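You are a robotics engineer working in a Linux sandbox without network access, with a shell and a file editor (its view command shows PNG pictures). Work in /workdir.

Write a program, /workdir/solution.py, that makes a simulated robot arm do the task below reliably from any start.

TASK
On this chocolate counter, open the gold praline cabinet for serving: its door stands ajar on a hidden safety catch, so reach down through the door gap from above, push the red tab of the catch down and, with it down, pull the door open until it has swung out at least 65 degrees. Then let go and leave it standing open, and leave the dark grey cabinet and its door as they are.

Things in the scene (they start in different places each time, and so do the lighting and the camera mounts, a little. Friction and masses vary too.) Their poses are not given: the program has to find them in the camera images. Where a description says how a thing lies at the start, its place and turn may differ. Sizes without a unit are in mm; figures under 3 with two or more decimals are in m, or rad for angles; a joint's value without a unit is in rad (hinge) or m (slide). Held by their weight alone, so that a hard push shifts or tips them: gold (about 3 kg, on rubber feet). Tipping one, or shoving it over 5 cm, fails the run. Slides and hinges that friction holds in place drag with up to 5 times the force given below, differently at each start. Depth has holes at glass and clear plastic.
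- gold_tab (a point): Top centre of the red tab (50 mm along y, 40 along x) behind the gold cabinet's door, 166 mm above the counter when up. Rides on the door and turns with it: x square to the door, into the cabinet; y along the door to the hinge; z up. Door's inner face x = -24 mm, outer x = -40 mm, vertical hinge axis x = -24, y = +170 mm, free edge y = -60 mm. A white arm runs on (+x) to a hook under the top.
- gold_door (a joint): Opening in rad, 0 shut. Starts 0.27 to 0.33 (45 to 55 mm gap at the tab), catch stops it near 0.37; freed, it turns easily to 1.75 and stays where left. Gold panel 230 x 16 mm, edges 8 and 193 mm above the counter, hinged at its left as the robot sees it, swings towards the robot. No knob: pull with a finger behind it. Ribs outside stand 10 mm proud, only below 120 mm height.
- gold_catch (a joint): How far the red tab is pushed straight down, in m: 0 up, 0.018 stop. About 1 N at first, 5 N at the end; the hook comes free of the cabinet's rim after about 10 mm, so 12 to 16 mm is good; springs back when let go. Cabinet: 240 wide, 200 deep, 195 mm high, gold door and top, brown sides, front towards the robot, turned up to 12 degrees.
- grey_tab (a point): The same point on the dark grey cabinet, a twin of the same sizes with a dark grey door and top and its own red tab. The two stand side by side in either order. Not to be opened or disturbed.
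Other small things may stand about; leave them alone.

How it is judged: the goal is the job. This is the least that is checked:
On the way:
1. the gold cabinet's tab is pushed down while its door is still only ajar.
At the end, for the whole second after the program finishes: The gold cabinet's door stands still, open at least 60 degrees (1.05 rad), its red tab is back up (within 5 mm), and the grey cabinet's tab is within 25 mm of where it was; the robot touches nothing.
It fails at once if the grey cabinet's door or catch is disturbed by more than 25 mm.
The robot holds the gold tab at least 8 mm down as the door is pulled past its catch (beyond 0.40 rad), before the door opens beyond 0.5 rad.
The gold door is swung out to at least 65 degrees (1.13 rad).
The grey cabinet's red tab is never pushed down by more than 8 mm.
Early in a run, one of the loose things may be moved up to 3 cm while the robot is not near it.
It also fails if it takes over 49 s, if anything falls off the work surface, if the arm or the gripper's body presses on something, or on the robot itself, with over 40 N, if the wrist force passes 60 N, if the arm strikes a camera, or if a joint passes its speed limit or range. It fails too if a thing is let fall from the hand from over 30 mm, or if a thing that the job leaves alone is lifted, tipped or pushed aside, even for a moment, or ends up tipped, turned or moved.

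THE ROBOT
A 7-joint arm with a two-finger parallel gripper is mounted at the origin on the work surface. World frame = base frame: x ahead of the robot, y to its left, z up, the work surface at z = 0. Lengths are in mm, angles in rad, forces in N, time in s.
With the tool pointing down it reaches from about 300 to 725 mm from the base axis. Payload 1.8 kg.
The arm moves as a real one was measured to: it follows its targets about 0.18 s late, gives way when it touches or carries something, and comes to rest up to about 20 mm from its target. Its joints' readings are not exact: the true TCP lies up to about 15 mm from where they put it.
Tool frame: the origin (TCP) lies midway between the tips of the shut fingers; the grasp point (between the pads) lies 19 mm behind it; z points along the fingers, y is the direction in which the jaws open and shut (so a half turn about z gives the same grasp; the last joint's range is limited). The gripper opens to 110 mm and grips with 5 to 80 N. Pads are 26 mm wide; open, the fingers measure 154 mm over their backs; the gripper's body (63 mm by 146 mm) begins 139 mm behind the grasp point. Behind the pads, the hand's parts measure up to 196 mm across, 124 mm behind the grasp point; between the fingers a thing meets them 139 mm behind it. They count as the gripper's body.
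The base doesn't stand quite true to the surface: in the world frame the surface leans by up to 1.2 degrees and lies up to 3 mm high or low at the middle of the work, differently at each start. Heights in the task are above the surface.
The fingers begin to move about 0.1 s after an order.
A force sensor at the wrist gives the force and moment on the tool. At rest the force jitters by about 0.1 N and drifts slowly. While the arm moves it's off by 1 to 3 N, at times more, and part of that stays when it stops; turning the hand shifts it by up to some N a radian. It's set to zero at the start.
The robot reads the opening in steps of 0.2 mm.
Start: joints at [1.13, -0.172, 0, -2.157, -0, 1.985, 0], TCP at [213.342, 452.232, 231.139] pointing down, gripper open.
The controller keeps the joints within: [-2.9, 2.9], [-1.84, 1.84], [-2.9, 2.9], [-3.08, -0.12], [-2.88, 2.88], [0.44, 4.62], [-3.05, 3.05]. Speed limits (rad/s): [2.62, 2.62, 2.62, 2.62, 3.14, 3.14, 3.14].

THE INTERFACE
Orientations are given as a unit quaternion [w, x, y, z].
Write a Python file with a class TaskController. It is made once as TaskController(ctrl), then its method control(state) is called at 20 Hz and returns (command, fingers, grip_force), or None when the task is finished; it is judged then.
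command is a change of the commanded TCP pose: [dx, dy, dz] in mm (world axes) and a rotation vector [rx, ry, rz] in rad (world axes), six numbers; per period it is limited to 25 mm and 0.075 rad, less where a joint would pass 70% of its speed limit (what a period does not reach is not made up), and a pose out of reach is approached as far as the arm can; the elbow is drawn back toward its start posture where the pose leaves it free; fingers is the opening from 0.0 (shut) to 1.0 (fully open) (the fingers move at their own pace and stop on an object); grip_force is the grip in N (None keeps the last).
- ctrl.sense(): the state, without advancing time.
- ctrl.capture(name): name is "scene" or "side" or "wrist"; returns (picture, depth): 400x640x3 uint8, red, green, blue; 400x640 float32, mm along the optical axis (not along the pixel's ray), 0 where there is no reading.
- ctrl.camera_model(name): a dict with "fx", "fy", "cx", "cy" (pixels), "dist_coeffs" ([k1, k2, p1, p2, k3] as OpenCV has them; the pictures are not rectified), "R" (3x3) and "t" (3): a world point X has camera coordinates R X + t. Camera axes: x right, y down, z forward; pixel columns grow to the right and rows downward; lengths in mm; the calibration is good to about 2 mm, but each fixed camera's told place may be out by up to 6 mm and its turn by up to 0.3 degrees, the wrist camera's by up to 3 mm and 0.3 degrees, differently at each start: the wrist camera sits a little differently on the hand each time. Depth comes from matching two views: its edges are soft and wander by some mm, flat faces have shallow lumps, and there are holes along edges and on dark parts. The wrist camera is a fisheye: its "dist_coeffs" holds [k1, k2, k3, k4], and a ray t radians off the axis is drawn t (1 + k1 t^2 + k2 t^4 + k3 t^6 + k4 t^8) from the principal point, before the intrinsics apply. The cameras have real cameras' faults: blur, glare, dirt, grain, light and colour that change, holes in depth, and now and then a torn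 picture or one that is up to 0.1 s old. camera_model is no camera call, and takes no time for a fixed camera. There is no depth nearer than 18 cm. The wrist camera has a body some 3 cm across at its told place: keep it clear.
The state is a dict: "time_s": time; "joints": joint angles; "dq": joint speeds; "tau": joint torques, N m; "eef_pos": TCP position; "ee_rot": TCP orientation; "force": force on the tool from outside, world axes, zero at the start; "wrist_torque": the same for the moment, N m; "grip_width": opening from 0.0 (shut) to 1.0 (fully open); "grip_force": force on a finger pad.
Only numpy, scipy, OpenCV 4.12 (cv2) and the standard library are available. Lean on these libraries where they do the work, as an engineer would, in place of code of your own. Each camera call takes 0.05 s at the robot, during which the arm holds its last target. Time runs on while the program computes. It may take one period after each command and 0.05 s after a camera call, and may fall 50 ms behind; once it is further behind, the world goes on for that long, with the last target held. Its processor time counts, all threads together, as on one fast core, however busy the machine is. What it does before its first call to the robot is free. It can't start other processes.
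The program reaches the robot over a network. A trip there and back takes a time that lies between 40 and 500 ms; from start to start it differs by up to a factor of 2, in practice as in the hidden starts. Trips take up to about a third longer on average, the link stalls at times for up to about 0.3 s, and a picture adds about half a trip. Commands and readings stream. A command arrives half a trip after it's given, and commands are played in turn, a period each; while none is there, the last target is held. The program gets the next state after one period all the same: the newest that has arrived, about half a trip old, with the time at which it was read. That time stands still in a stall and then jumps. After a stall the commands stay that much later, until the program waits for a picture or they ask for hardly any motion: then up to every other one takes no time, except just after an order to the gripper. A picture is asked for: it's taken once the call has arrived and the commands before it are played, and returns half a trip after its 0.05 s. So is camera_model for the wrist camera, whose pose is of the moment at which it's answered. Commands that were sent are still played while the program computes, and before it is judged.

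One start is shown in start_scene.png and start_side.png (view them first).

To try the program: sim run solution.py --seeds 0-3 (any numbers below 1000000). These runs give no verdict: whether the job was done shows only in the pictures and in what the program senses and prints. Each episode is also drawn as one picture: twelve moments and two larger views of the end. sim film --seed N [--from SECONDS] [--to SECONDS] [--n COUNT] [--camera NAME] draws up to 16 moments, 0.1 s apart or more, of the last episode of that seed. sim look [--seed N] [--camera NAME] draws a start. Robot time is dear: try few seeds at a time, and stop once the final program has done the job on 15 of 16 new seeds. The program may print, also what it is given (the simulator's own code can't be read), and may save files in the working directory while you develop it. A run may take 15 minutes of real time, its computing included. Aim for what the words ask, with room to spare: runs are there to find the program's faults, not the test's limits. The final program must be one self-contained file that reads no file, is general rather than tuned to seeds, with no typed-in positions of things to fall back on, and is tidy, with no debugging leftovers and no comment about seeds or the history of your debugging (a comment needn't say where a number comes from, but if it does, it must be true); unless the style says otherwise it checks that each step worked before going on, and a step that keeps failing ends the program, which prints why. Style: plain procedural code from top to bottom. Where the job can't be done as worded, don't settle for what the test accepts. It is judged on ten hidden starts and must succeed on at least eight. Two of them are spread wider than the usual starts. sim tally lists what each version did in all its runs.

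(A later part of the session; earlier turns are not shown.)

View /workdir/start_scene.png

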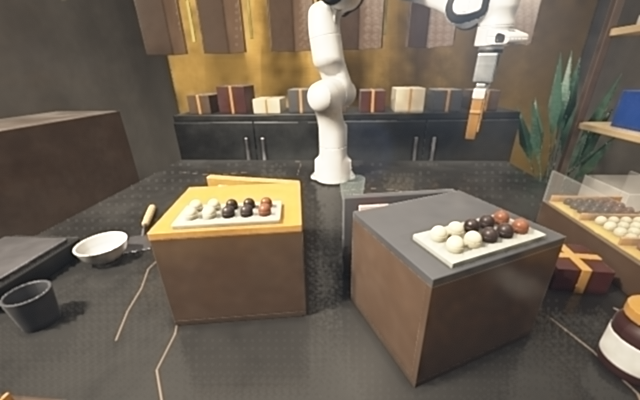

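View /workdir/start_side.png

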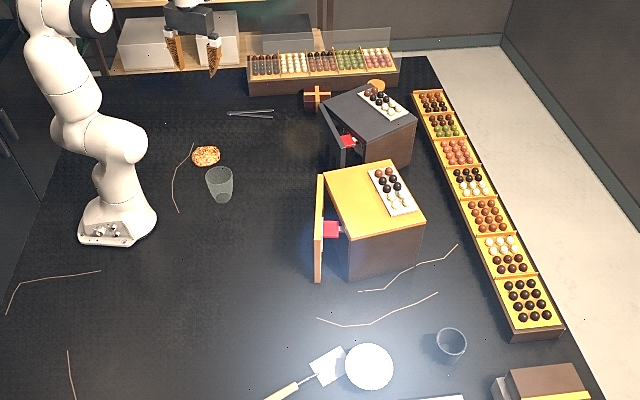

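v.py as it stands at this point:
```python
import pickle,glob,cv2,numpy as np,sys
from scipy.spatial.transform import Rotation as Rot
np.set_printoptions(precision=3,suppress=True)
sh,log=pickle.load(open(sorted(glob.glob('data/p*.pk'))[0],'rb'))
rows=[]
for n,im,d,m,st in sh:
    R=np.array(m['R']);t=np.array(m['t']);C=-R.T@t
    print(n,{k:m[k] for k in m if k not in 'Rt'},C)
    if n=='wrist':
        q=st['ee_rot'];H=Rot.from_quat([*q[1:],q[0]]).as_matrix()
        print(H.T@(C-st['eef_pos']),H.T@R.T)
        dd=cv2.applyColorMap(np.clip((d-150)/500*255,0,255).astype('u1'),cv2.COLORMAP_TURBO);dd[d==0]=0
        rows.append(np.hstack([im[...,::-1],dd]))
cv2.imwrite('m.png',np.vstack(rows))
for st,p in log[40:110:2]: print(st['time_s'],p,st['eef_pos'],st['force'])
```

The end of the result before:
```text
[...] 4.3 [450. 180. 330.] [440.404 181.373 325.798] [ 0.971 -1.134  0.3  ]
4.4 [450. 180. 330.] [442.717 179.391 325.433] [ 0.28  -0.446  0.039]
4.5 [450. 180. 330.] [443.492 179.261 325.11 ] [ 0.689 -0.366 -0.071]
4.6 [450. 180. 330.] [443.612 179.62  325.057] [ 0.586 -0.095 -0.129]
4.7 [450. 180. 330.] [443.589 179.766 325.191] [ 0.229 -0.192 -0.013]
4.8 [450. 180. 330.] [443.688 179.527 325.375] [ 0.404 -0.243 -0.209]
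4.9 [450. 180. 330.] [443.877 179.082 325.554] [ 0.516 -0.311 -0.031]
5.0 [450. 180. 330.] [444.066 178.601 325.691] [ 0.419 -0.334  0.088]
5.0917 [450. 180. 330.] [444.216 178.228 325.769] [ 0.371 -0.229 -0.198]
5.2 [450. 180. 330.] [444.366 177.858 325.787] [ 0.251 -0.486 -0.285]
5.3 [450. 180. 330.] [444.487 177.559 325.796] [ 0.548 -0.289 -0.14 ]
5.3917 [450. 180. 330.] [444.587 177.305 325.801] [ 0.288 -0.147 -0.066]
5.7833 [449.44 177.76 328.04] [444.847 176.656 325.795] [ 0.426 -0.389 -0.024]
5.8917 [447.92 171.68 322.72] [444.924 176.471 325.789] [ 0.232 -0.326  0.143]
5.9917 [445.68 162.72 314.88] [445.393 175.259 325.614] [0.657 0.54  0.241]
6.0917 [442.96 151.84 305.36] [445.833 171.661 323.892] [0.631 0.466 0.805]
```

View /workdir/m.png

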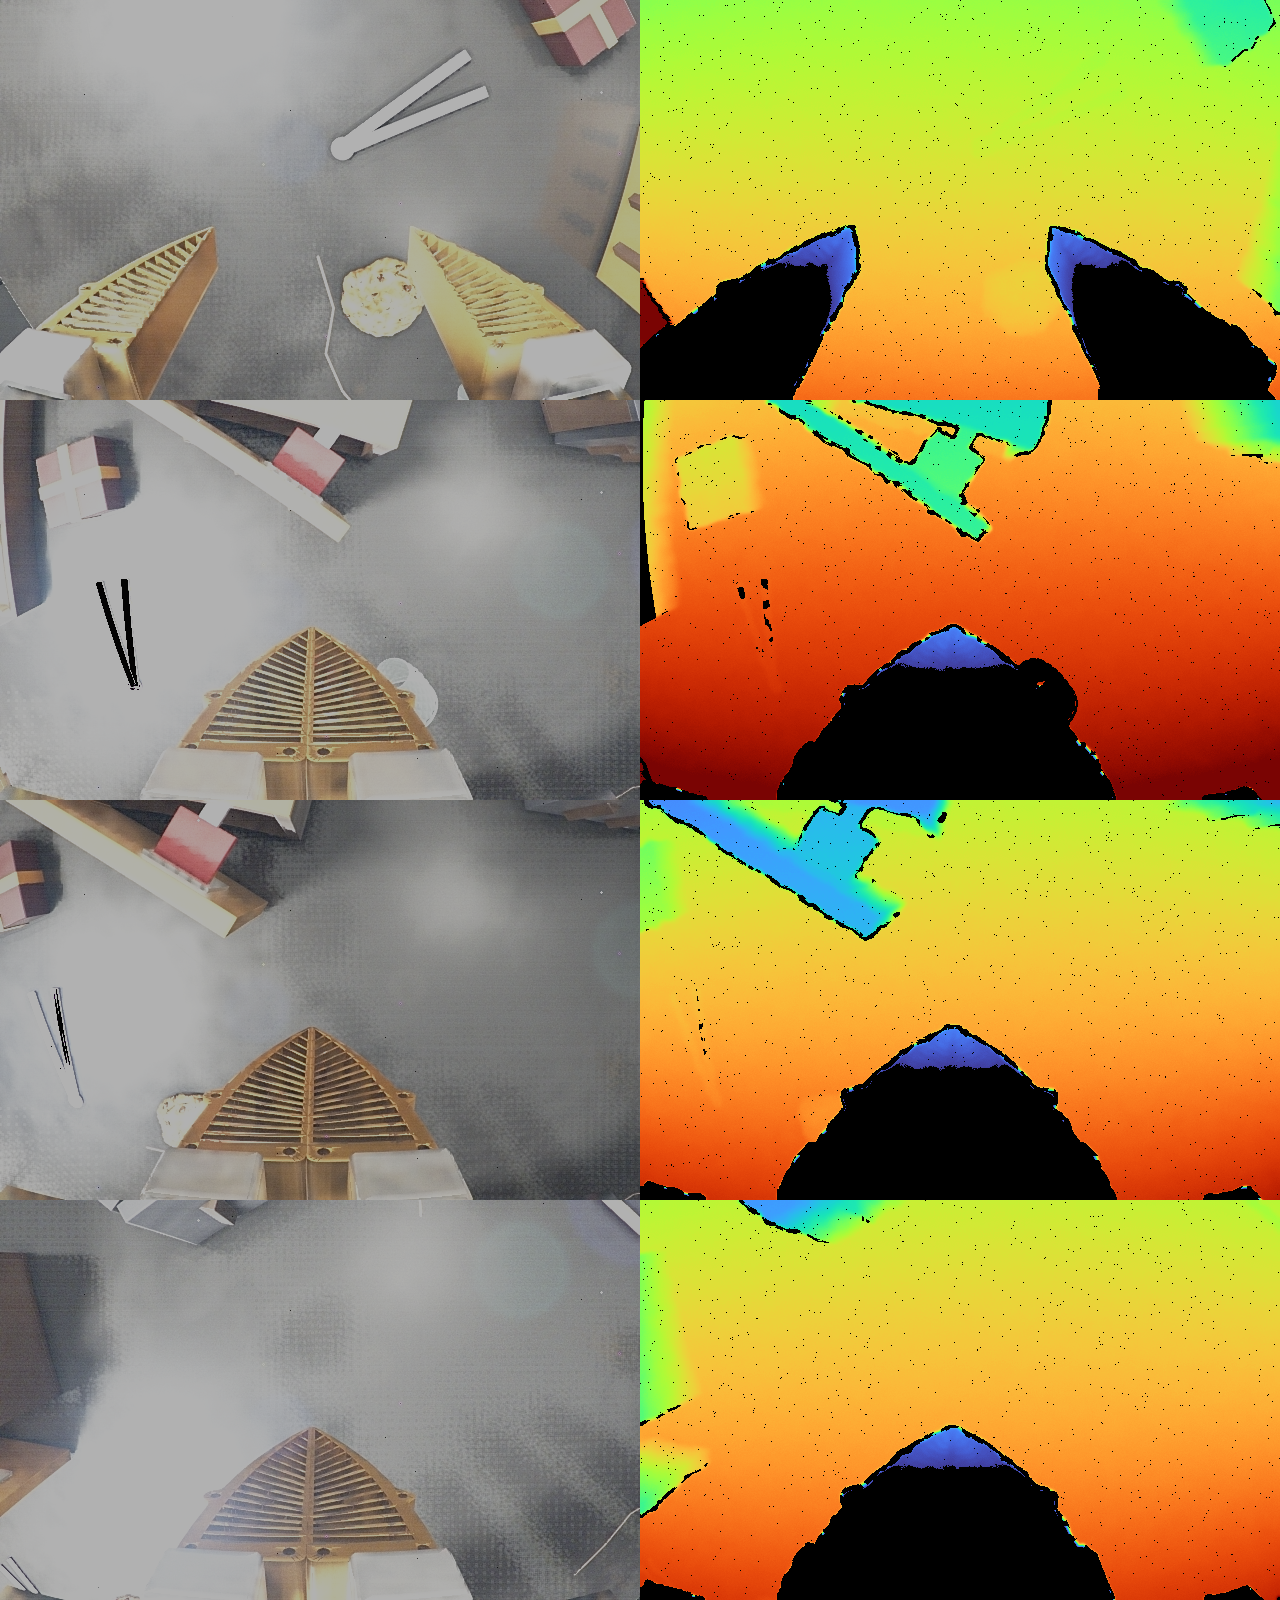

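```bash
cd /workdir; cat > lib.py <<'E'
import pickle,glob,cv2,numpy as np,sys
from scipy.spatial.transform import Rotation as Rot
np.set_printoptions(precision=3,suppress=True,linewidth=150)
def cloud(n,d,m):
    v,u=np.mgrid[:400,:640]; x=(u-m['cx'])/m['fx']; y=(v-m['cy'])/m['fy']
    if n=='wrist':
        r=np.hypot(x,y); t=r.copy()
        for i in range(4): t=r/(1+m['dist_coeffs'][0]*t*t)
        s=np.tan(t)/np.maximum(r,1e-9); x=x*s;y=y*s
    P=np.dstack([x*d,y*d,d]); return (P-m['t'])@np.array(m['R'])
def top(P,im,d):
    ok=d>0; p=P[ok]; c=im[ok][:,::-1]; o=np.argsort(p[:,2]); p=p[o];c=c[o]
    r=((900-p[:,0])/2).astype(int); q=((500-p[:,1])/2).astype(int); k=(r>=0)&(r<400)&(q>=0)&(q<500)&(p[:,2]<230)
    A=np.zeros((400,500,3),'u1');B=A.copy()
    A[r[k],q[k]]=c[k]; B[r[k],q[k]]=cv2.applyColorMap(np.clip((p[k,2]-100)*2.2,0,255).astype('u1')[:,None],cv2.COLORMAP_TURBO)[:,0]
    return np.hstack([A,B])
E
cat > v.py <<'E'
from lib import *
sh,log=pickle.load(open(sorted(glob.glob('data/p*.pk'))[0],'rb'))
rows=[]
for i in (0,1,3):
    n,im,d,m,st=sh[i]; rows.append(top(cloud(n,d,m),im,d))
cv2.imwrite('m.png',np.vstack(rows))
for i in (3,5,6):
    n,im,d,m,st=sh[i]; q=st['ee_rot'];H=Rot.from_quat([*q[1:],q[0]]).as_matrix()
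    T=(cloud(n,d,m)-st['eef_pos'])@H; T=T[(d>0)&(d<250)&(np.abs(T[...,0])<40)]
    for z in range(5,-60,-5):
        k=(T[:,2]<z)&(T[:,2]>=z-5)
        if k.sum()>3: print(z,k.sum(),np.median(T[k,0]).round(1),np.percentile(T[k,1],[2,50,98]))
E
python3 v.py
```

View /workdir/m.png

View /workdir/pics/film_1_0.png

```text
5 18 6.7 [-10.743   2.107  14.62 ]
0 34 8.0 [-42.318  -1.036  16.383]
-5 86 9.7 [-15.868   2.017  13.953]
-10 98 9.7 [-13.403   0.215  15.845]
-15 188 9.5 [-15.713  -1.731  12.481]
-20 186 9.9 [-17.578   0.679  17.852]
-25 221 9.6 [-26.381   0.287  17.118]
-30 276 10.0 [-20.036   1.13   21.143]
-35 356 10.3 [-23.667   0.085  20.534]
-40 400 10.1 [-24.807   0.67   22.816]
-45 470 10.2 [-24.162   0.783  23.128]
-50 345 10.1 [-29.877  -0.935  24.03 ]
-55 4 -21.3 [-50.237   6.937  66.645]
5 22 6.4 [-22.554   0.418  29.102]
0 33 9.3 [-25.36   -0.783  17.614]
-5 78 9.5 [-14.939   1.189  15.945]
-10 117 9.7 [-19.121  -0.056  19.184]
-15 186 9.2 [-17.852  -1.78   23.374]
-20 190 9.4 [-16.427   1.919  28.007]
-25 220 9.3 [-18.287   2.498  22.888]
-30 275 9.9 [-19.712   2.764  27.593]
-35 344 10.4 [-23.091   1.459  29.262]
-40 395 10.3 [-22.831   1.98   29.168]
-45 481 10.3 [-30.118   0.737  26.82 ]
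-50 373 10.4 [-28.815  -0.955  27.723]
-55 6 -5.0 [-57.966   1.153  50.859]
5 18 7.2 [-39.416  -0.999   7.081]
0 33 7.9 [-28.51   -1.432  26.267]
-5 96 9.3 [-10.132  -0.136  28.015]
-10 107 9.6 [-31.355  -0.049  17.052]
-15 192 9.3 [-15.88   -0.921  16.961]
-20 199 9.6 [-15.585   2.669  23.179]
-25 228 9.4 [-19.439   2.994  25.502]
-30 278 9.9 [-23.574  -0.31   23.223]
-35 329 10.3 [-23.947   0.496  25.832]
-40 408 10.3 [-24.9     0.609  28.329]
-45 465 10.4 [-26.305   1.235  31.275]
-50 368 10.4 [-34.664  -1.111  28.255]
-55 6 -21.3 [52.753 54.789 63.413]
```

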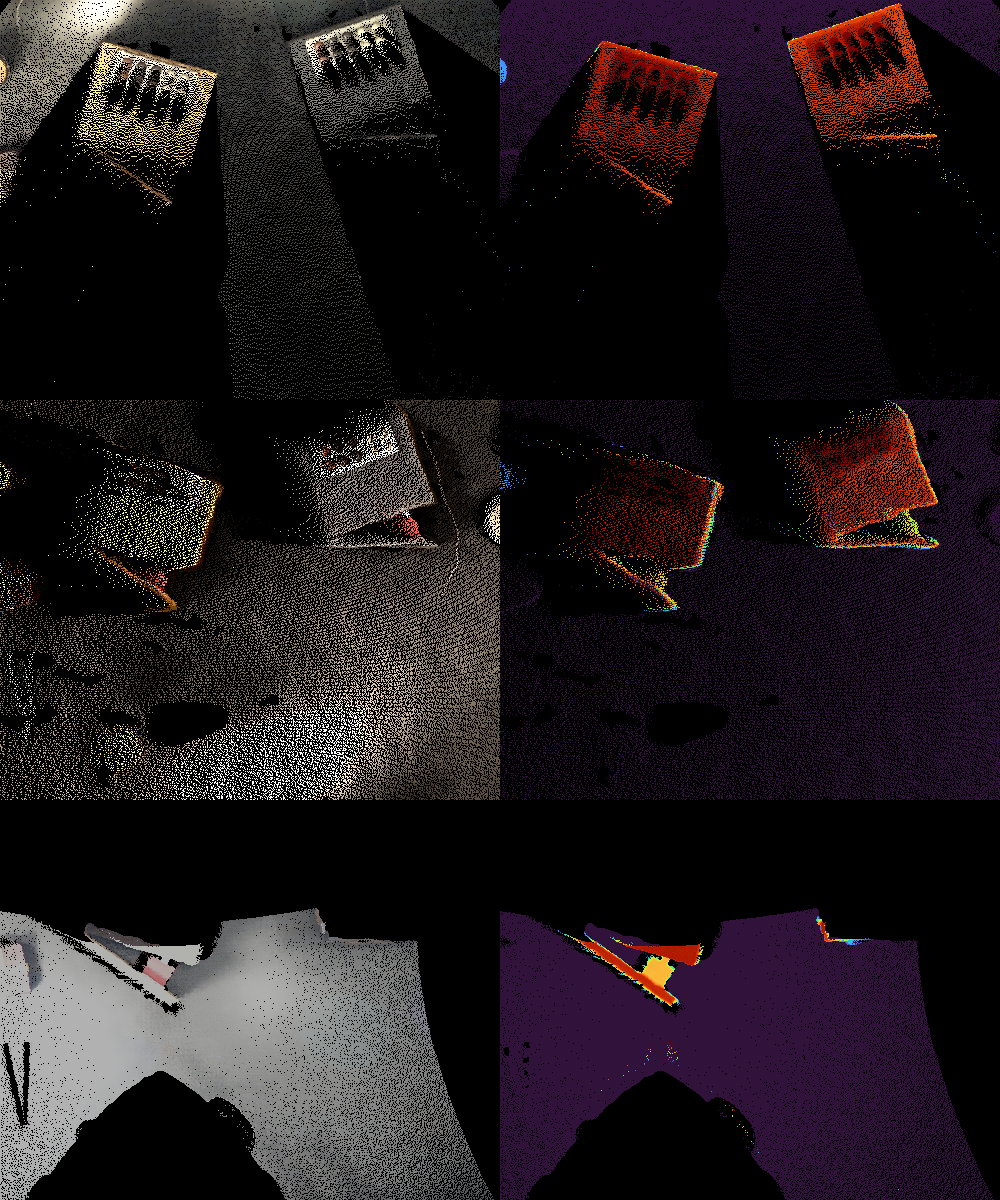

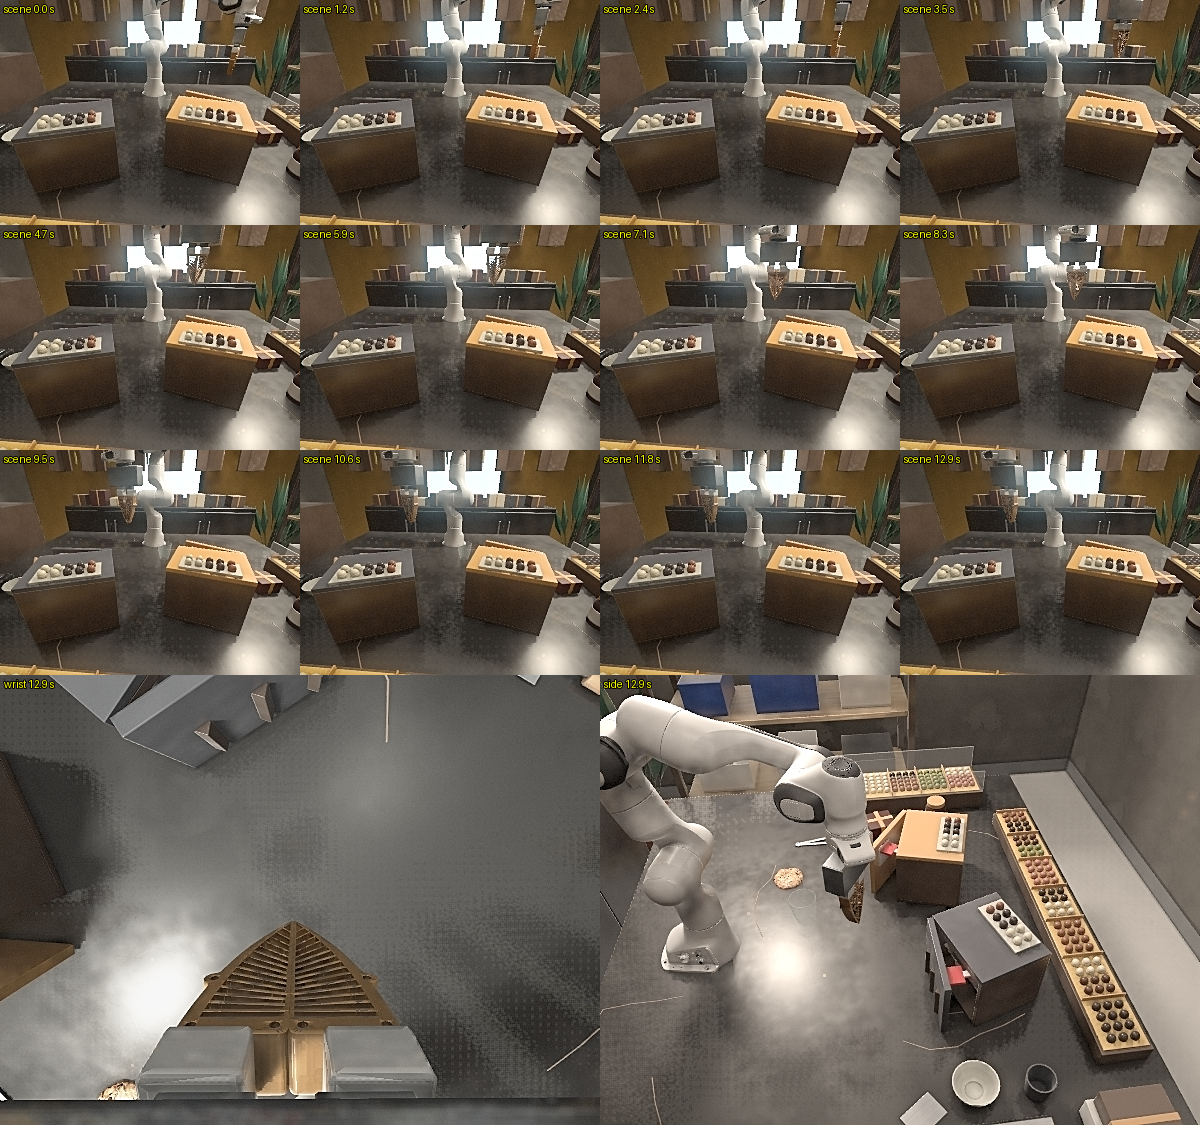

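```bash
cd /workdir; cat > grab.py <<'E'
import pickle,time
class TaskController:
    def __init__(s,c): s.c=c
    def control(s,st):
        o=[(n,*s.c.capture(n),s.c.camera_model(n),s.c.sense()) for n in('scene','side','wrist')]
        print([x[-1]['time_s'] for x in o])
        pickle.dump(o,open(f'data/g{int(time.time()*1000)}.pk','wb'))
E
for s in 1 2 3 4 5 6 7 8 9 10; do sim run grab.py --seeds $s | sed -n 4p; mv data/g1*.pk data/s$s.pk; done
cat > v.py <<'E'
from lib import *
rows=[]
for s in range(1,11):
    sh=pickle.load(open(f'data/s{s}.pk','rb'))
    A=[top(cloud(n,d,m),im,d) for n,im,d,m,st in sh[:2]]
    rows.append(np.hstack([cv2.resize(sh[0][1][...,::-1],(448,280)),A[1][:280,:500],A[0][:280,500:],A[1][:280,500:]]))
cv2.imwrite('m.png',np.vstack(rows[:5]));cv2.imwrite('m2.png',np.vstack(rows[5:]))
E
python3 v.py
```

View /workdir/m.png

View /workdir/m2.png

```text
    [0.1, 0.2333, 0.4417]
    [0.2167, 0.325, 0.5]
    [0.1583, 0.2833, 0.4583]
    [0.1, 0.2333, 0.425]
    [0.1, 0.3583, 0.5333]
    [0.0917, 0.2667, 0.4167]
    [0.1, 0.2, 0.3667]
    [0.1083, 0.2333, 0.4083]
    [0.1083, 0.225, 0.4083]
    [0.1, 0.2167, 0.4167]
```

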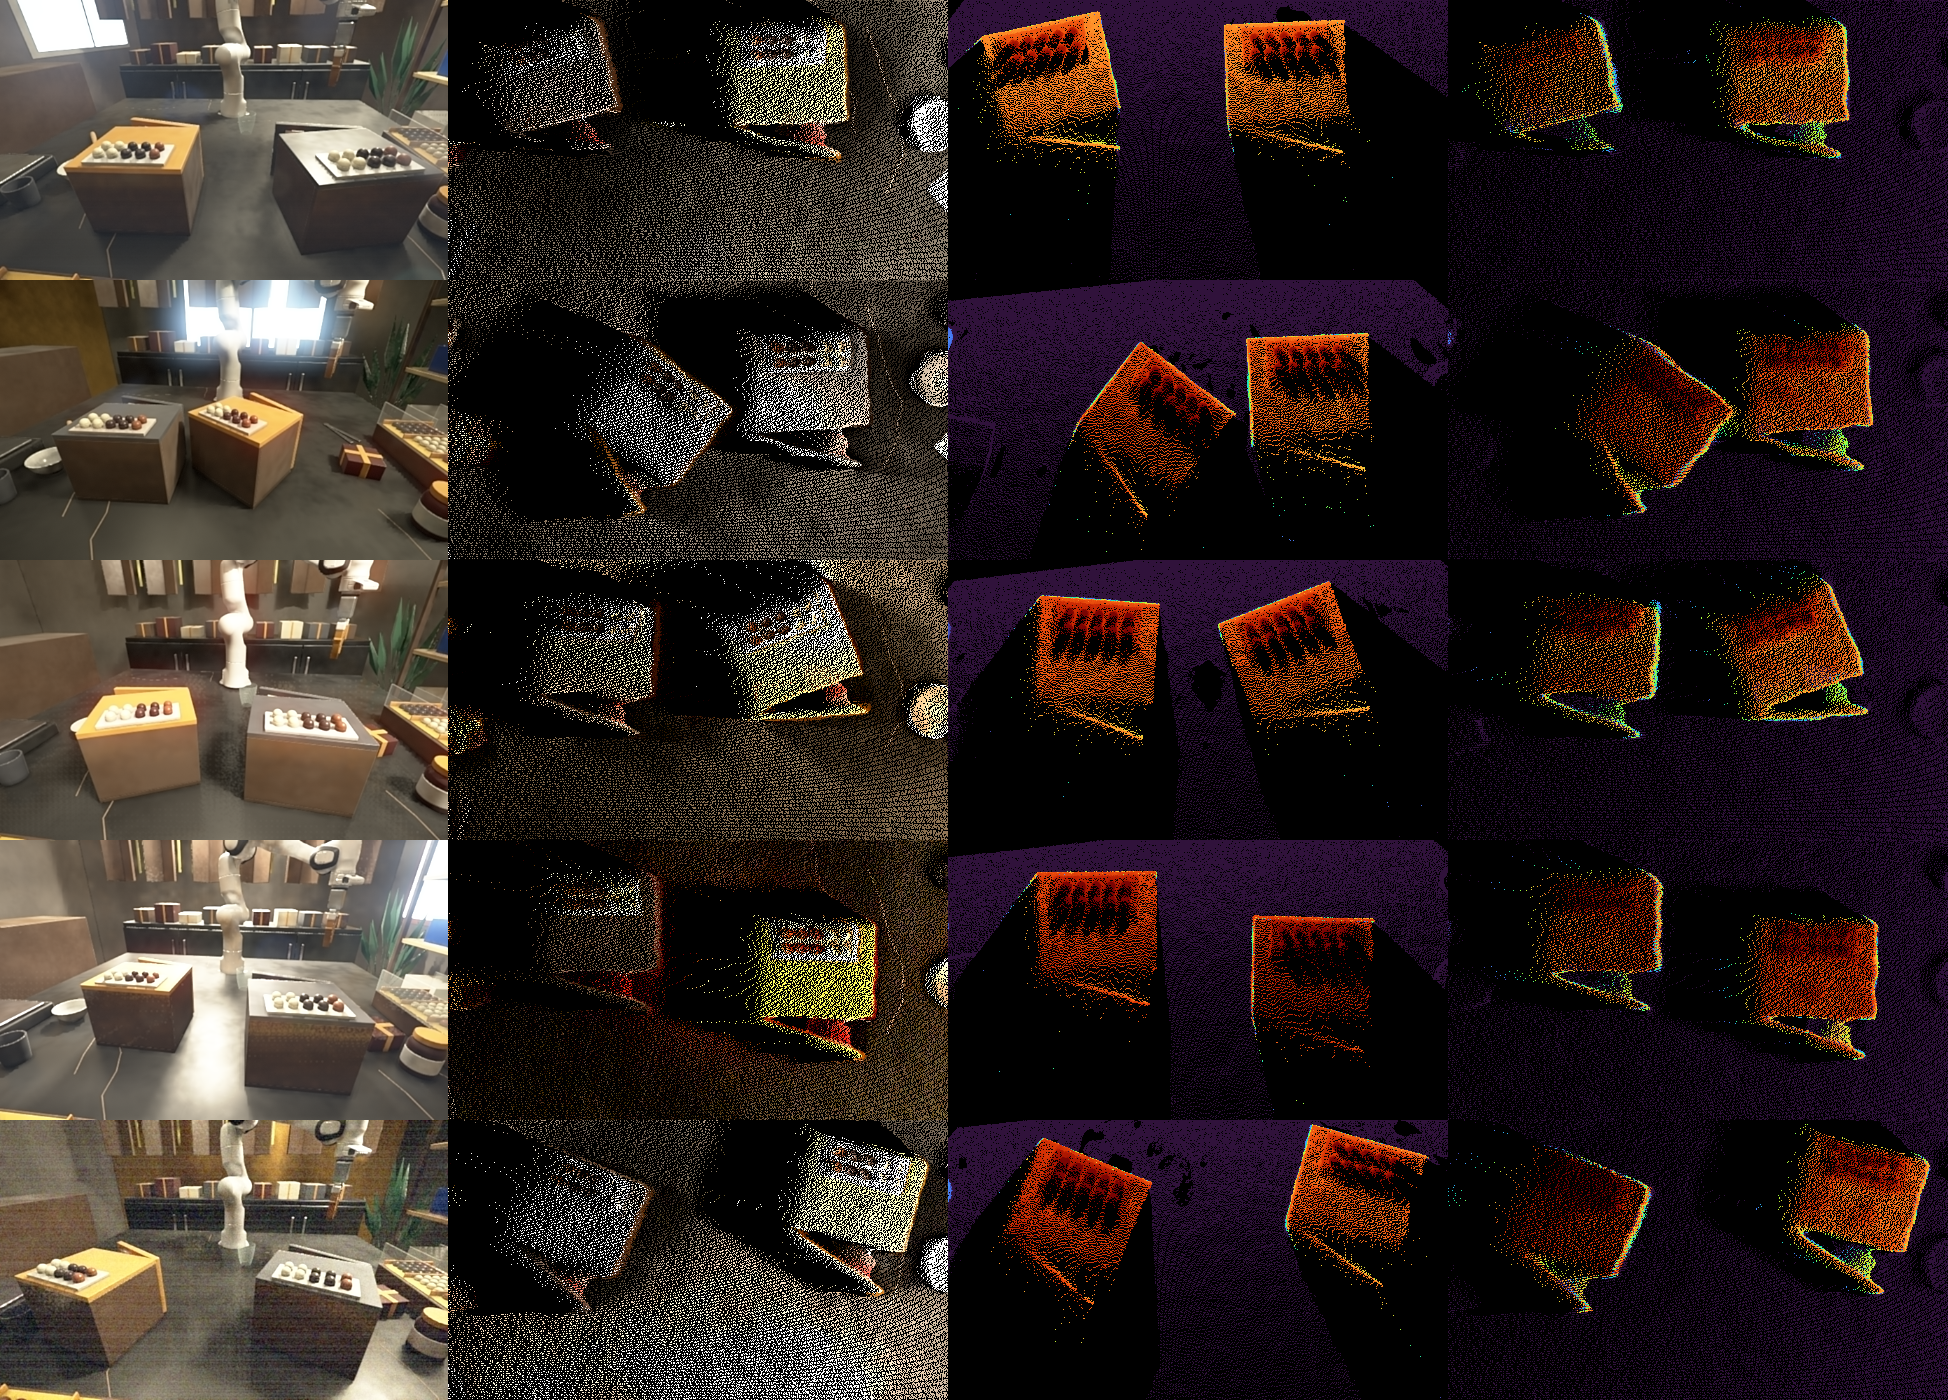

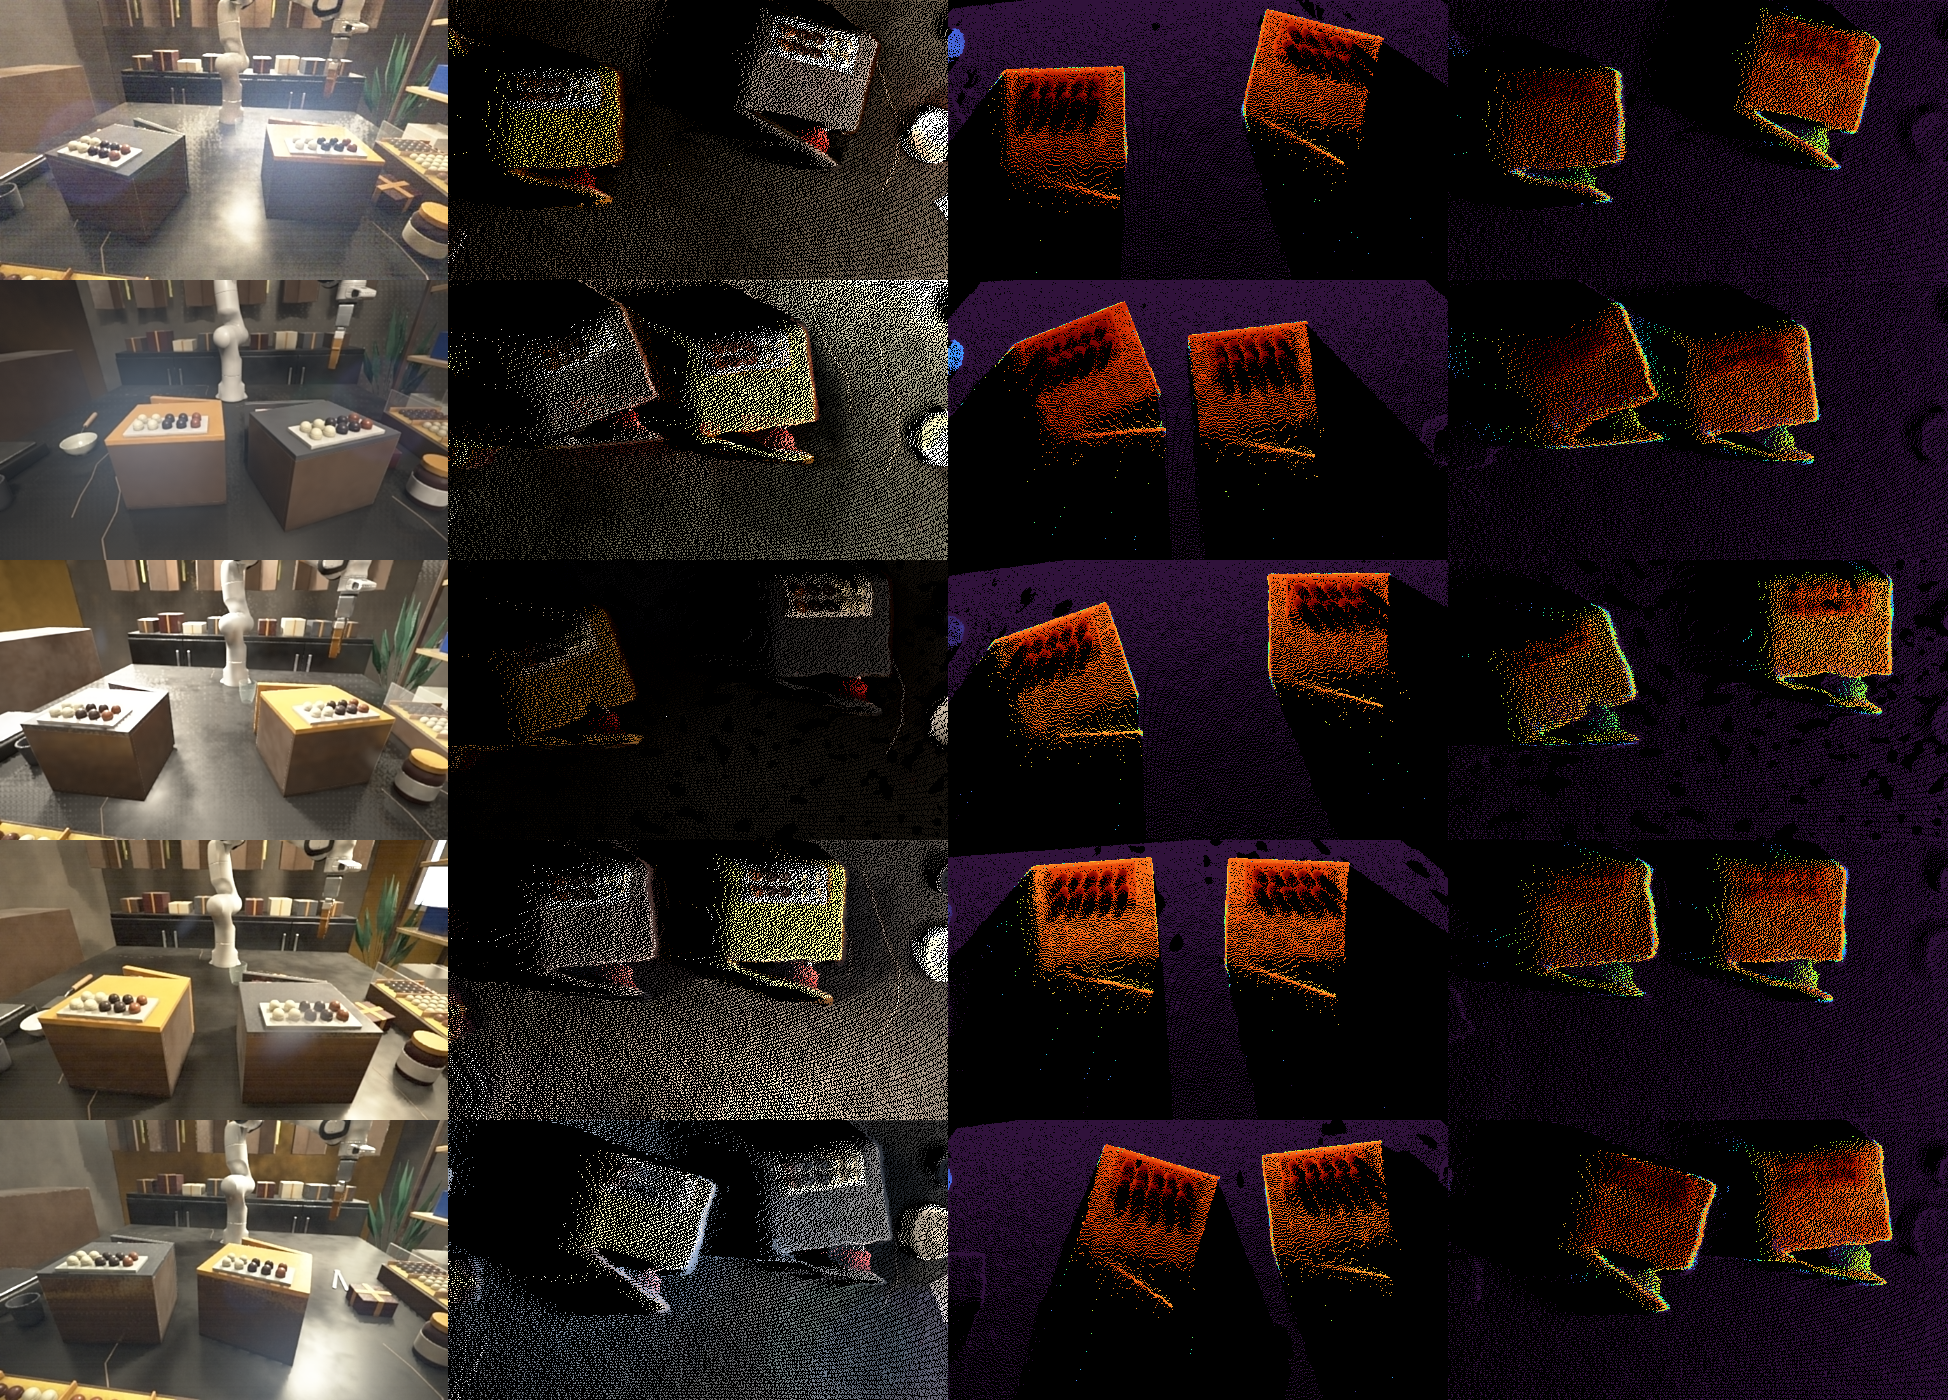

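```bash
cd /workdir; cat > solution.py <<'E'
"""Open the gold praline cabinet.

The fixed cameras find both cabinets and tell gold from grey; the wrist camera measures
the gold door. The shut fingers go down through the door gap, press the red tab, and
carry the door round its hinge. The wrist camera then checks the door and the tab.

Lengths are in mm, angles in rad, forces in N. Steps that move the arm are generators
that yield one command per period.
"""
from collections import deque
from types import SimpleNamespace

import cv2
import numpy as np
from scipy.optimize import least_squares
from scipy.spatial.transform import Rotation
from scipy.special import expit

# Outlines seen from above, as (x_min, x_max, y_min, y_max) with the origin on the hinge.
# In the cabinet's frame and in the door's, x points inwards and y towards the hinge.
CABINET = (0.0, 200.0, -235.0, 5.0)
DOOR = (-16.0, 0.0, -230.0, 0.0)
TAB_MIDDLE = (10.0, 38.0, -187.0, -153.0)
BARE_TOP = (10.0, 90.0, -220.0, -10.0)
TOP_HEIGHT = 194.0
TAB_BELOW_TOP = 28.0
TAB_TRAVEL = 18.0
AJAR = 0.30

# Places for the fingertips in the door's frame, and their heights over the door's top.
VIEW_AT, VIEW_HEIGHT = (-25.0, -150.0), 80.0
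PRESS_AT, HOVER_HEIGHT = (20.0, -174.0), 20.0
TRAVEL_HEIGHT = 110.0

PRESS_DEPTH = 15.0
STOP_FORCE = 7.0            # more than the tab's spring gives: the tab is on its stop
PULL_LIMIT = 9.0
OPEN_GOAL = np.radians(76)
OPEN_ENOUGH = np.radians(68)

PERIOD = 0.05
LAG_PERIODS = 6             # from giving a target until the readings show it
TRIM_GAIN = 0.10
TRIM_LIMIT = 30.0
GRIP_FORCE = 40.0
TRIES = 3


class StepFailed(Exception):
    """A step could not be done; the message says why."""


# ---------------------------------------------------------------- geometry

def turn(xy, yaw):
    c, s = np.cos(yaw), np.sin(yaw)
    return np.asarray(xy) @ np.array([[c, s], [-s, c]])


def outside(xy, hinge, yaw, box):
    """How far points lie outside an outline placed at hinge and yaw; negative inside."""
    x, y = np.moveaxis(turn(xy - hinge, -yaw), -1, 0)
    return np.maximum(np.maximum(box[0] - x, x - box[1]), np.maximum(box[2] - y, y - box[3]))


def outside_tops(xy, hinge, yaw, opening):
    """The same for a cabinet's top and its door's top edge together."""
    return np.minimum(outside(xy, hinge, yaw, CABINET), outside(xy, hinge, yaw - opening, DOOR))


def plane_z(plane, xy):
    return xy @ plane[:2] + plane[2]


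def door_pose(cabinet, opening, at, height):
    """Fingertip position and hand yaw for a place in the door's frame."""
    yaw = cabinet.yaw - opening
    xy = cabinet.hinge + turn(at, yaw)
    return np.array([*xy, plane_z(cabinet.top, xy) + height]), yaw


def pointing_down(yaw):
    return Rotation.from_euler("xz", [np.pi, yaw])


# ---------------------------------------------------------------- seeing

def take_view(ctrl, name):
    """One picture as world points, with their colours and heights above the counter."""
    picture, depth = ctrl.capture(name)
    model = ctrl.camera_model(name)
    stride = 2 if name == "wrist" else 1
    rows, cols = np.nonzero(depth[::stride, ::stride] > 0)
    rows, cols = rows * stride, cols * stride
    if len(rows) < 5000:
        raise StepFailed(f"the {name} camera gives almost no depth")
    pixels = np.column_stack([cols, rows]).astype(float)[:, None]
    matrix = np.array([[model["fx"], 0, model["cx"]], [0, model["fy"], model["cy"]], [0, 0, 1]])
    undistort = cv2.fisheye.undistortPoints if name == "wrist" else cv2.undistortPoints
    rays = undistort(pixels, matrix, np.asarray(model["dist_coeffs"], float))[:, 0]
    rotation, shift = np.asarray(model["R"]), np.asarray(model["t"])
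    points = (np.column_stack([rays, np.ones(len(rays))]) * depth[rows, cols, None] - shift) @ rotation
    counter = fit_counter(points)
    return SimpleNamespace(xy=points[:, :2], height=points[:, 2] - plane_z(counter, points[:, :2]),
                           colour=picture[rows, cols].astype(float), counter=counter,
                           eye=-shift @ rotation)


def fit_counter(points):
    """The counter as a plane z = a x + b y + c."""
    points = points[::5]
    points = points[(points[:, 0] > 100) & (points[:, 0] < 900) & (np.abs(points[:, 1]) < 600)]
    plane = np.zeros(3)
    for band in (40, 15, 8, 5):
        near = points[np.abs(points[:, 2] - plane_z(plane, points[:, :2])) < band]
        if len(near) < 200:
            raise StepFailed("the counter is not seen")
        plane = np.linalg.lstsq(np.column_stack([near[:, :2], np.ones(len(near))]), near[:, 2], rcond=None)[0]
    return plane


def match_cabinets(views):
    """Hinge and yaw of the two best matches of the cabinet outline at the height of the tops."""
    cell, corner, shape, reach = 5.0, np.array([100.0, -700.0]), (190, 280), 56
    filled = np.zeros(shape, np.float32)
    for view in views:
        high = (view.height > TOP_HEIGHT - 12) & (view.height < TOP_HEIGHT + 40)
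        index = np.rint((view.xy[high] - corner) / cell).astype(int)
        filled[tuple(index[((index >= 0) & (index < shape)).all(axis=1)].T)] = 1
    filled = cv2.morphologyEx(filled, cv2.MORPH_CLOSE, np.ones((2, 2)))

    yaws = np.radians(np.arange(-60, 61, 3))
    offsets = np.moveaxis(np.mgrid[-reach:reach + 1, -reach:reach + 1], 0, -1) * cell
    scores = []
    for yaw in yaws:
        distance = outside_tops(offsets, 0.0, yaw, AJAR)
        inside, border = distance <= 0, (distance > 0) & (distance < 25)
        template = (inside.astype(np.float32) - border) / np.float32(inside.sum())
        scores.append(cv2.filter2D(filled, -1, template, borderType=cv2.BORDER_CONSTANT))
    scores = np.array(scores)

    places = corner + np.moveaxis(np.indices(shape), 0, -1) * cell
    cabinets = []
    for _ in range(2):
        k, i, j = np.unravel_index(scores.argmax(), scores.shape)
        if scores[k, i, j] < 0.55:
            raise StepFailed("two cabinets are not seen")
        cabinets.append(SimpleNamespace(hinge=places[i, j], yaw=yaws[k], opening=AJAR,
                                        top=views[0].counter + [0, 0, TOP_HEIGHT]))
        scores[:, np.linalg.norm(places - places[i, j], axis=-1) < 190] = 0
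    return cabinets


def goldness(view, cabinet):
    """How much redder than blue the cabinet's top and door are; None where they are not seen."""
    on_top = outside(view.xy, cabinet.hinge, cabinet.yaw, BARE_TOP) < 0
    on_door = outside(view.xy, cabinet.hinge, cabinet.yaw - AJAR, DOOR) < 6
    colour = view.colour[(on_top | on_door) & (np.abs(view.height - TOP_HEIGHT) < 20)]
    if len(colour) < 50:
        return None
    red, _, blue = colour.mean(axis=0)
    return (red - blue) / (red + blue + 20)


def find_gold(ctrl):
    """The gold cabinet's rough pose, from the fixed cameras."""
    views = [take_view(ctrl, name) for name in ("scene", "side")]
    cabinets = match_cabinets(views)
    pairs = [[goldness(view, cabinet) for cabinet in cabinets] for view in views]
    lead = sum(pair[0] - pair[1] for pair in pairs if None not in pair)
    if abs(lead) < 0.08:
        raise StepFailed("the gold cabinet cannot be told from the grey one")
    return cabinets[0] if lead > 0 else cabinets[1]


def measure_door(ctrl, guess):
    """The cabinet's pose, its door's opening and its tab's depth, from the wrist camera."""
    view = take_view(ctrl, "wrist")
    nearby = outside_tops(view.xy, guess.hinge, guess.yaw, guess.opening) < 50
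    heights = view.height[nearby & (np.abs(view.height - TOP_HEIGHT) < 15)]
    if len(heights) < 300:
        raise StepFailed("the wrist camera does not see the cabinet")
    level = np.median(heights)

    # Where each ray crosses the level of the tops, it either ends on one or goes on down.
    eye_height = view.eye[2] - plane_z(view.counter, view.eye[:2])
    below = view.height < level + 12
    share = (eye_height - level) / (eye_height - view.height[below])
    crossing = view.eye[:2] + (view.xy[below] - view.eye[:2]) * share[:, None]
    solid = (view.height[below] > level - 6).astype(float)

    def mismatch(pose, chosen, blur):
        return expit(-outside_tops(crossing[chosen], pose[:2], pose[2], pose[3]) / blur) - solid[chosen]

    pose = np.array([*guess.hinge, guess.yaw, guess.opening])
    shifts = np.mgrid[-42:43:7, -42:43:7, 0:1, 0:1].reshape(4, -1).T
    chosen = np.flatnonzero(outside_tops(crossing, pose[:2], pose[2], pose[3]) < 70)[::5]
    pose = min(pose + shifts, key=lambda shifted: np.square(mismatch(shifted, chosen, 3.0)).sum())
    for blur, band in ((3.0, 30), (1.0, 15)):
        chosen = np.flatnonzero(np.abs(outside_tops(crossing, pose[:2], pose[2], pose[3])) < band)
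        if len(chosen) < 300:
            raise StepFailed("the wrist camera does not see the cabinet's edges")
        pose = least_squares(mismatch, pose, args=(chosen, blur), x_scale=[1, 1, 0.005, 0.005],
                             max_nfev=25).x
    hinge, yaw, opening = pose[:2], pose[2], pose[3]

    on_door = solid[outside(crossing, hinge, yaw - opening, DOOR) < -2]
    if np.mean(np.abs(mismatch(pose, chosen, 1.0)) > 0.5) > 0.15 or len(on_door) < 80 or on_door.mean() < 0.75:
        raise StepFailed("the wrist camera's picture does not fit the cabinet and its door")
    on_tab = outside(view.xy, hinge, yaw - opening, TAB_MIDDLE) < 0
    tab_heights = view.height[on_tab & (np.abs(view.height - (level - TAB_BELOW_TOP - 5)) < 20)]
    if len(tab_heights) < 30:
        raise StepFailed("the wrist camera does not see the tab")
    return SimpleNamespace(hinge=hinge, yaw=yaw, opening=opening, top=view.counter + [0, 0, level],
                           tab_down=level - TAB_BELOW_TOP - np.median(tab_heights))


def look(arm, see, *args):
    """Run a camera step, with new pictures if it fails."""
    for _ in range(2 * TRIES):
        try:
            return see(arm.ctrl, *args)
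        except StepFailed as error:
            failure = error
        yield from hold(arm, 4)
    raise failure


# ---------------------------------------------------------------- moving

def make_arm(ctrl, state):
    """What is kept from period to period: the goal, the commanded pose and recent readings."""
    position = np.array(state["eef_pos"], float)
    rotation = Rotation.from_quat(np.roll(state["ee_rot"], -1))
    return SimpleNamespace(ctrl=ctrl, state=state, goal=position, yaw=rotation.as_euler("xyz")[2],
                           commanded=position, commanded_rotation=rotation, trim=np.zeros(3),
                           past_goals=deque([position], LAG_PERIODS), forces=deque(maxlen=3))


def felt(arm):
    return np.mean(arm.forces, axis=0)


def step(arm, position, yaw, trim_gain=TRIM_GAIN):
    """One period towards a pose. The trim integrates away the arm's sag and friction."""
    error = np.clip(arm.past_goals[0] - arm.state["eef_pos"], -8, 8)
    arm.trim = np.clip(arm.trim + trim_gain * error, -TRIM_LIMIT, TRIM_LIMIT)
    arm.goal, arm.yaw = np.array(position, float), yaw
    arm.past_goals.append(arm.goal)
    move = arm.goal + arm.trim - arm.commanded
    move *= 22.0 / max(22.0, np.linalg.norm(move))
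    spin = (pointing_down(yaw) * arm.commanded_rotation.inv()).as_rotvec()
    spin *= 0.06 / max(0.06, np.linalg.norm(spin))
    arm.commanded = arm.commanded + move
    arm.commanded_rotation = Rotation.from_rotvec(spin) * arm.commanded_rotation
    yield np.concatenate([move, spin]), 0.0, GRIP_FORCE


def hold(arm, periods, trim_gain=0.0):
    for _ in range(periods):
        yield from step(arm, arm.goal, arm.yaw, trim_gain)


def ease(seconds):
    """Shares of the way for each period of a move that starts and ends gently."""
    u = np.linspace(0, 1, max(int(seconds / PERIOD), 8) + 1)[1:]
    return u * u * (3 - 2 * u)


def move_to(arm, position, yaw, speed):
    start, start_yaw = arm.goal, arm.yaw
    for share in ease(max(np.linalg.norm(position - start) / speed, abs(yaw - start_yaw) / 0.7)):
        yield from step(arm, start + share * (position - start), start_yaw + share * (yaw - start_yaw), 0.0)
    yield from hold(arm, LAG_PERIODS)


def settle(arm, tolerance):
    """Trim until the hand rests at its goal."""
    recent = deque(maxlen=5)
    for _ in range(50):
        recent.append(np.linalg.norm(arm.goal - arm.state["eef_pos"]))
        if len(recent) == recent.maxlen and max(recent) < tolerance:
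            return
        yield from hold(arm, 1, TRIM_GAIN)
    if recent[-1] > tolerance + 3:
        raise StepFailed(f"the hand stays {recent[-1]:.0f} mm from its goal")


# ---------------------------------------------------------------- the job

def inspect(arm, cabinet):
    """Go above the door and measure it."""
    yield from move_to(arm, *door_pose(cabinet, cabinet.opening, VIEW_AT, VIEW_HEIGHT), 150)
    yield from hold(arm, 6)
    return (yield from look(arm, measure_door, cabinet))


def line_up(arm, cabinet):
    """Hover over the door gap until a fresh picture confirms that the fingers are above the tab."""
    for _ in range(TRIES):
        yield from move_to(arm, *door_pose(cabinet, cabinet.opening, PRESS_AT, HOVER_HEIGHT), 80)
        yield from settle(arm, 2.0)
        cabinet = yield from look(arm, measure_door, cabinet)
        position, yaw = door_pose(cabinet, cabinet.opening, PRESS_AT, HOVER_HEIGHT)
        if np.linalg.norm(position[:2] - arm.goal[:2]) < 5:
            yield from move_to(arm, position, yaw, 80)
            return cabinet
    raise StepFailed("the fingers do not line up with the door gap")


def press_tab(arm, cabinet, unloaded):
    """Feel for the tab's stop, then ease off it. Returns the height to hold, over the door's top."""
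    top = door_pose(cabinet, cabinet.opening, PRESS_AT, 0.0)[0][2]
    height = HOVER_HEIGHT
    while height > -TAB_BELOW_TOP - TAB_TRAVEL - 14:
        depth = top - TAB_BELOW_TOP - arm.state["eef_pos"][2]
        force = felt(arm) - unloaded
        if np.linalg.norm(force[:2]) > PULL_LIMIT or (force[2] > STOP_FORCE and depth < TAB_TRAVEL - 8):
            raise StepFailed("the fingers meet something on the way down")
        if force[2] > STOP_FORCE:
            return -TAB_BELOW_TOP - depth + TAB_TRAVEL - PRESS_DEPTH
        height -= PERIOD * np.interp(-height - TAB_BELOW_TOP, [-5, 12], [30, 6])
        yield from step(arm, *door_pose(cabinet, cabinet.opening, PRESS_AT, height))
    raise StepFailed("the fingers do not feel the tab")


def pull_door(arm, cabinet, height, unloaded):
    """Carry the door round its hinge with the tab held down, slowly while it passes the catch."""
    yield from move_to(arm, *door_pose(cabinet, cabinet.opening, PRESS_AT, height), 20)
    yield from settle(arm, 1.5)
    if (felt(arm) - unloaded)[2] < 2.0:
        raise StepFailed("the tab is not held down")
    opening = cabinet.opening
    while opening < OPEN_GOAL:
        force = felt(arm) - unloaded
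        if np.linalg.norm(force[:2]) > PULL_LIMIT:
            raise StepFailed(f"the door resists at {np.degrees(opening):.0f} degrees")
        if force[2] > STOP_FORCE + 1:
            height += 0.15
        rate = np.interp(opening, [0.5, 0.65, OPEN_GOAL - 0.15, OPEN_GOAL], [0.11, 0.25, 0.25, 0.08])
        opening += rate * PERIOD
        yield from step(arm, *door_pose(cabinet, opening, PRESS_AT, height))
    yield from hold(arm, 10, TRIM_GAIN)


def lift_out(arm, cabinet):
    """Rise straight up from where the fingers are. Returns the door's opening that this implies."""
    here = np.array(arm.state["eef_pos"], float)
    x, y = turn(here[:2] - cabinet.hinge, -cabinet.yaw)
    opening = np.arctan2(-x, -y) - np.arctan2(-PRESS_AT[0], -PRESS_AT[1])
    start = arm.goal
    above = np.array([*here[:2], plane_z(cabinet.top, here[:2]) + HOVER_HEIGHT + 10])
    for share in ease(1.6):
        yield from step(arm, start + share * (above - start), arm.yaw)
    yield from hold(arm, LAG_PERIODS)
    return opening


def open_gold_cabinet(arm):
    cabinet = yield from look(arm, find_gold)
    position, yaw = door_pose(cabinet, AJAR, VIEW_AT, TRAVEL_HEIGHT)
    yield from move_to(arm, np.array([*arm.goal[:2], position[2]]), arm.yaw, 150)
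    yield from move_to(arm, position, yaw, 250)
    cabinet = yield from inspect(arm, cabinet)

    for _ in range(TRIES):
        cabinet = yield from line_up(arm, cabinet)
        unloaded = felt(arm)
        try:
            height = yield from press_tab(arm, cabinet, unloaded)
            yield from pull_door(arm, cabinet, height, unloaded)
        except StepFailed as error:
            print(f"Backing out: {error}.")
        cabinet.opening = yield from lift_out(arm, cabinet)
        cabinet = yield from inspect(arm, cabinet)
        if cabinet.opening >= OPEN_ENOUGH:
            if cabinet.tab_down > 5:
                raise StepFailed("the tab has not come back up")
            print(f"The gold door stands open at {np.degrees(cabinet.opening):.0f} degrees.")
            return
    raise StepFailed(f"the door is open only {np.degrees(cabinet.opening):.0f} degrees after {TRIES} tries")


class TaskController:
    def __init__(self, ctrl):
        self.arm = make_arm(ctrl, ctrl.sense())
        self.job = open_gold_cabinet(self.arm)

    def control(self, state):
        self.arm.state = state
        self.arm.forces.append(state["force"])
        try:
            return next(self.job, None)
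        except StepFailed as error:
            print(f"Stopped: {error}.")
            return None
E
cat > off.py <<'E'
from lib import *
import solution as S,time
class C:
    def __init__(s,sh): s.d={x[0]:x for x in sh[::-1]}
    def capture(s,n): return s.d[n][1:3]
    def camera_model(s,n): return s.d[n][3]
if __name__=='__main__':
  for f in [f'data/s{s}.pk' for s in range(1,11)]+glob.glob('data/p*.pk'):
    sh=pickle.load(open(f,'rb'))
    if 'data/p' in f: sh=sh[0]
    c=C(sh);t=time.process_time()
    V=[S.take_view(c,n) for n in('scene','side')];cb=S.match_cabinets(V)
    print(f,[(k.hinge,round(np.degrees(k.yaw))) for k in cb],np.array([[S.goldness(v,k) for k in cb] for v in V]).ravel(),V[0].counter,V[1].counter,round(time.process_time()-t,2))
  g=S.find_gold(c)
  t=time.process_time();print(g,S.measure_door(c.__class__(sh[3:]),g),time.process_time()-t)
E
python3 off.py
```

```text
data/s1.pk [(array([660., -55.]), 0), (array([635., 395.]), 12)] [0.361 0.064 0.12  0.079] [-0.016  0.001  2.948] [-0.019 -0.002  5.933] 3.2
data/s2.pk [(array([ 590., -110.]), 3), (array([630., 240.]), -39)] [0.085 0.388 0.035 0.035] [ 0.     0.017 -1.362] [ 0.009  0.016 -3.039] 1.89
data/s3.pk [(array([620., 330.]), 0), (array([ 595., -110.]), 21)] [0.102 0.324 0.133 0.132] [  0.019   0.004 -16.441] [  0.02    0.003 -19.875] 1.33
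data/s4.pk [(array([ 550., -115.]), 0), (array([640., 320.]), 0)] [0.045 0.061 0.424 0.271] [-0.016 -0.004 17.66 ] [-0.015 -0.001 12.701] 1.36
data/s5.pk [(array([ 705., -175.]), -18), (array([675., 390.]), -21)] [0.297 0.074 0.091 0.011] [-0.001  0.014  4.744] [0.001 0.021 4.998] 1.34
data/s6.pk [(array([690., -90.]), -12), (array([570., 390.]), 0)] [0.063 0.066 0.108 0.46 ] [-0.014  0.005 11.566] [-0.01   0.003  7.556] 1.34
data/s7.pk [(array([600.,   0.]), 6), (array([590., 300.]), 21)] [0.246 0.026 0.165 0.077] [ 0.006  0.017 -1.379] [ 0.009  0.015 -5.898] 1.42
data/s8.pk [(array([ 675., -145.]), 0), (array([555., 350.]), 18)] [0.008 0.231 0.077 0.601] [-0.004 -0.006 -0.004] [-0.006 -0.003 -7.188] 1.62
data/s9.pk [(array([660., -55.]), 0), (array([660., 330.]), 0)] [0.339 0.097 0.208 0.074] [-0.013 -0.004  6.113] [-0.016 -0.002  7.275] 1.65
data/s10.pk [(array([ 640., -150.]), 6), (array([670., 245.]), -18)] [ 0.06   0.193 -0.021  0.082] [-0.013  0.01   9.544] [-0.013  0.011  9.688] 1.41
data/p1799224003193.pk [(array([ 635., -140.]), 18), (array([635., 350.]), -18)] [0.052 0.248 0.076 0.231] [-0.002  0.015  7.599] [-0.005  0.013 16.779] 1.25
namespace(hinge=array([635., 350.]), yaw=np.float64(-0.3141592653589793), opening=0.3, top=array([ -0.002,   0.015, 201.599])) namespace(hinge=array([635.861, 339.091]), yaw=np.float64(-0.2914509492674247), opening=np.float64(0.31495694333432633), top=array([  0.022,  -0.   , 192.189]), tab_down=np.float64(-0.726547500151355)) 0.14957436399999935
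```

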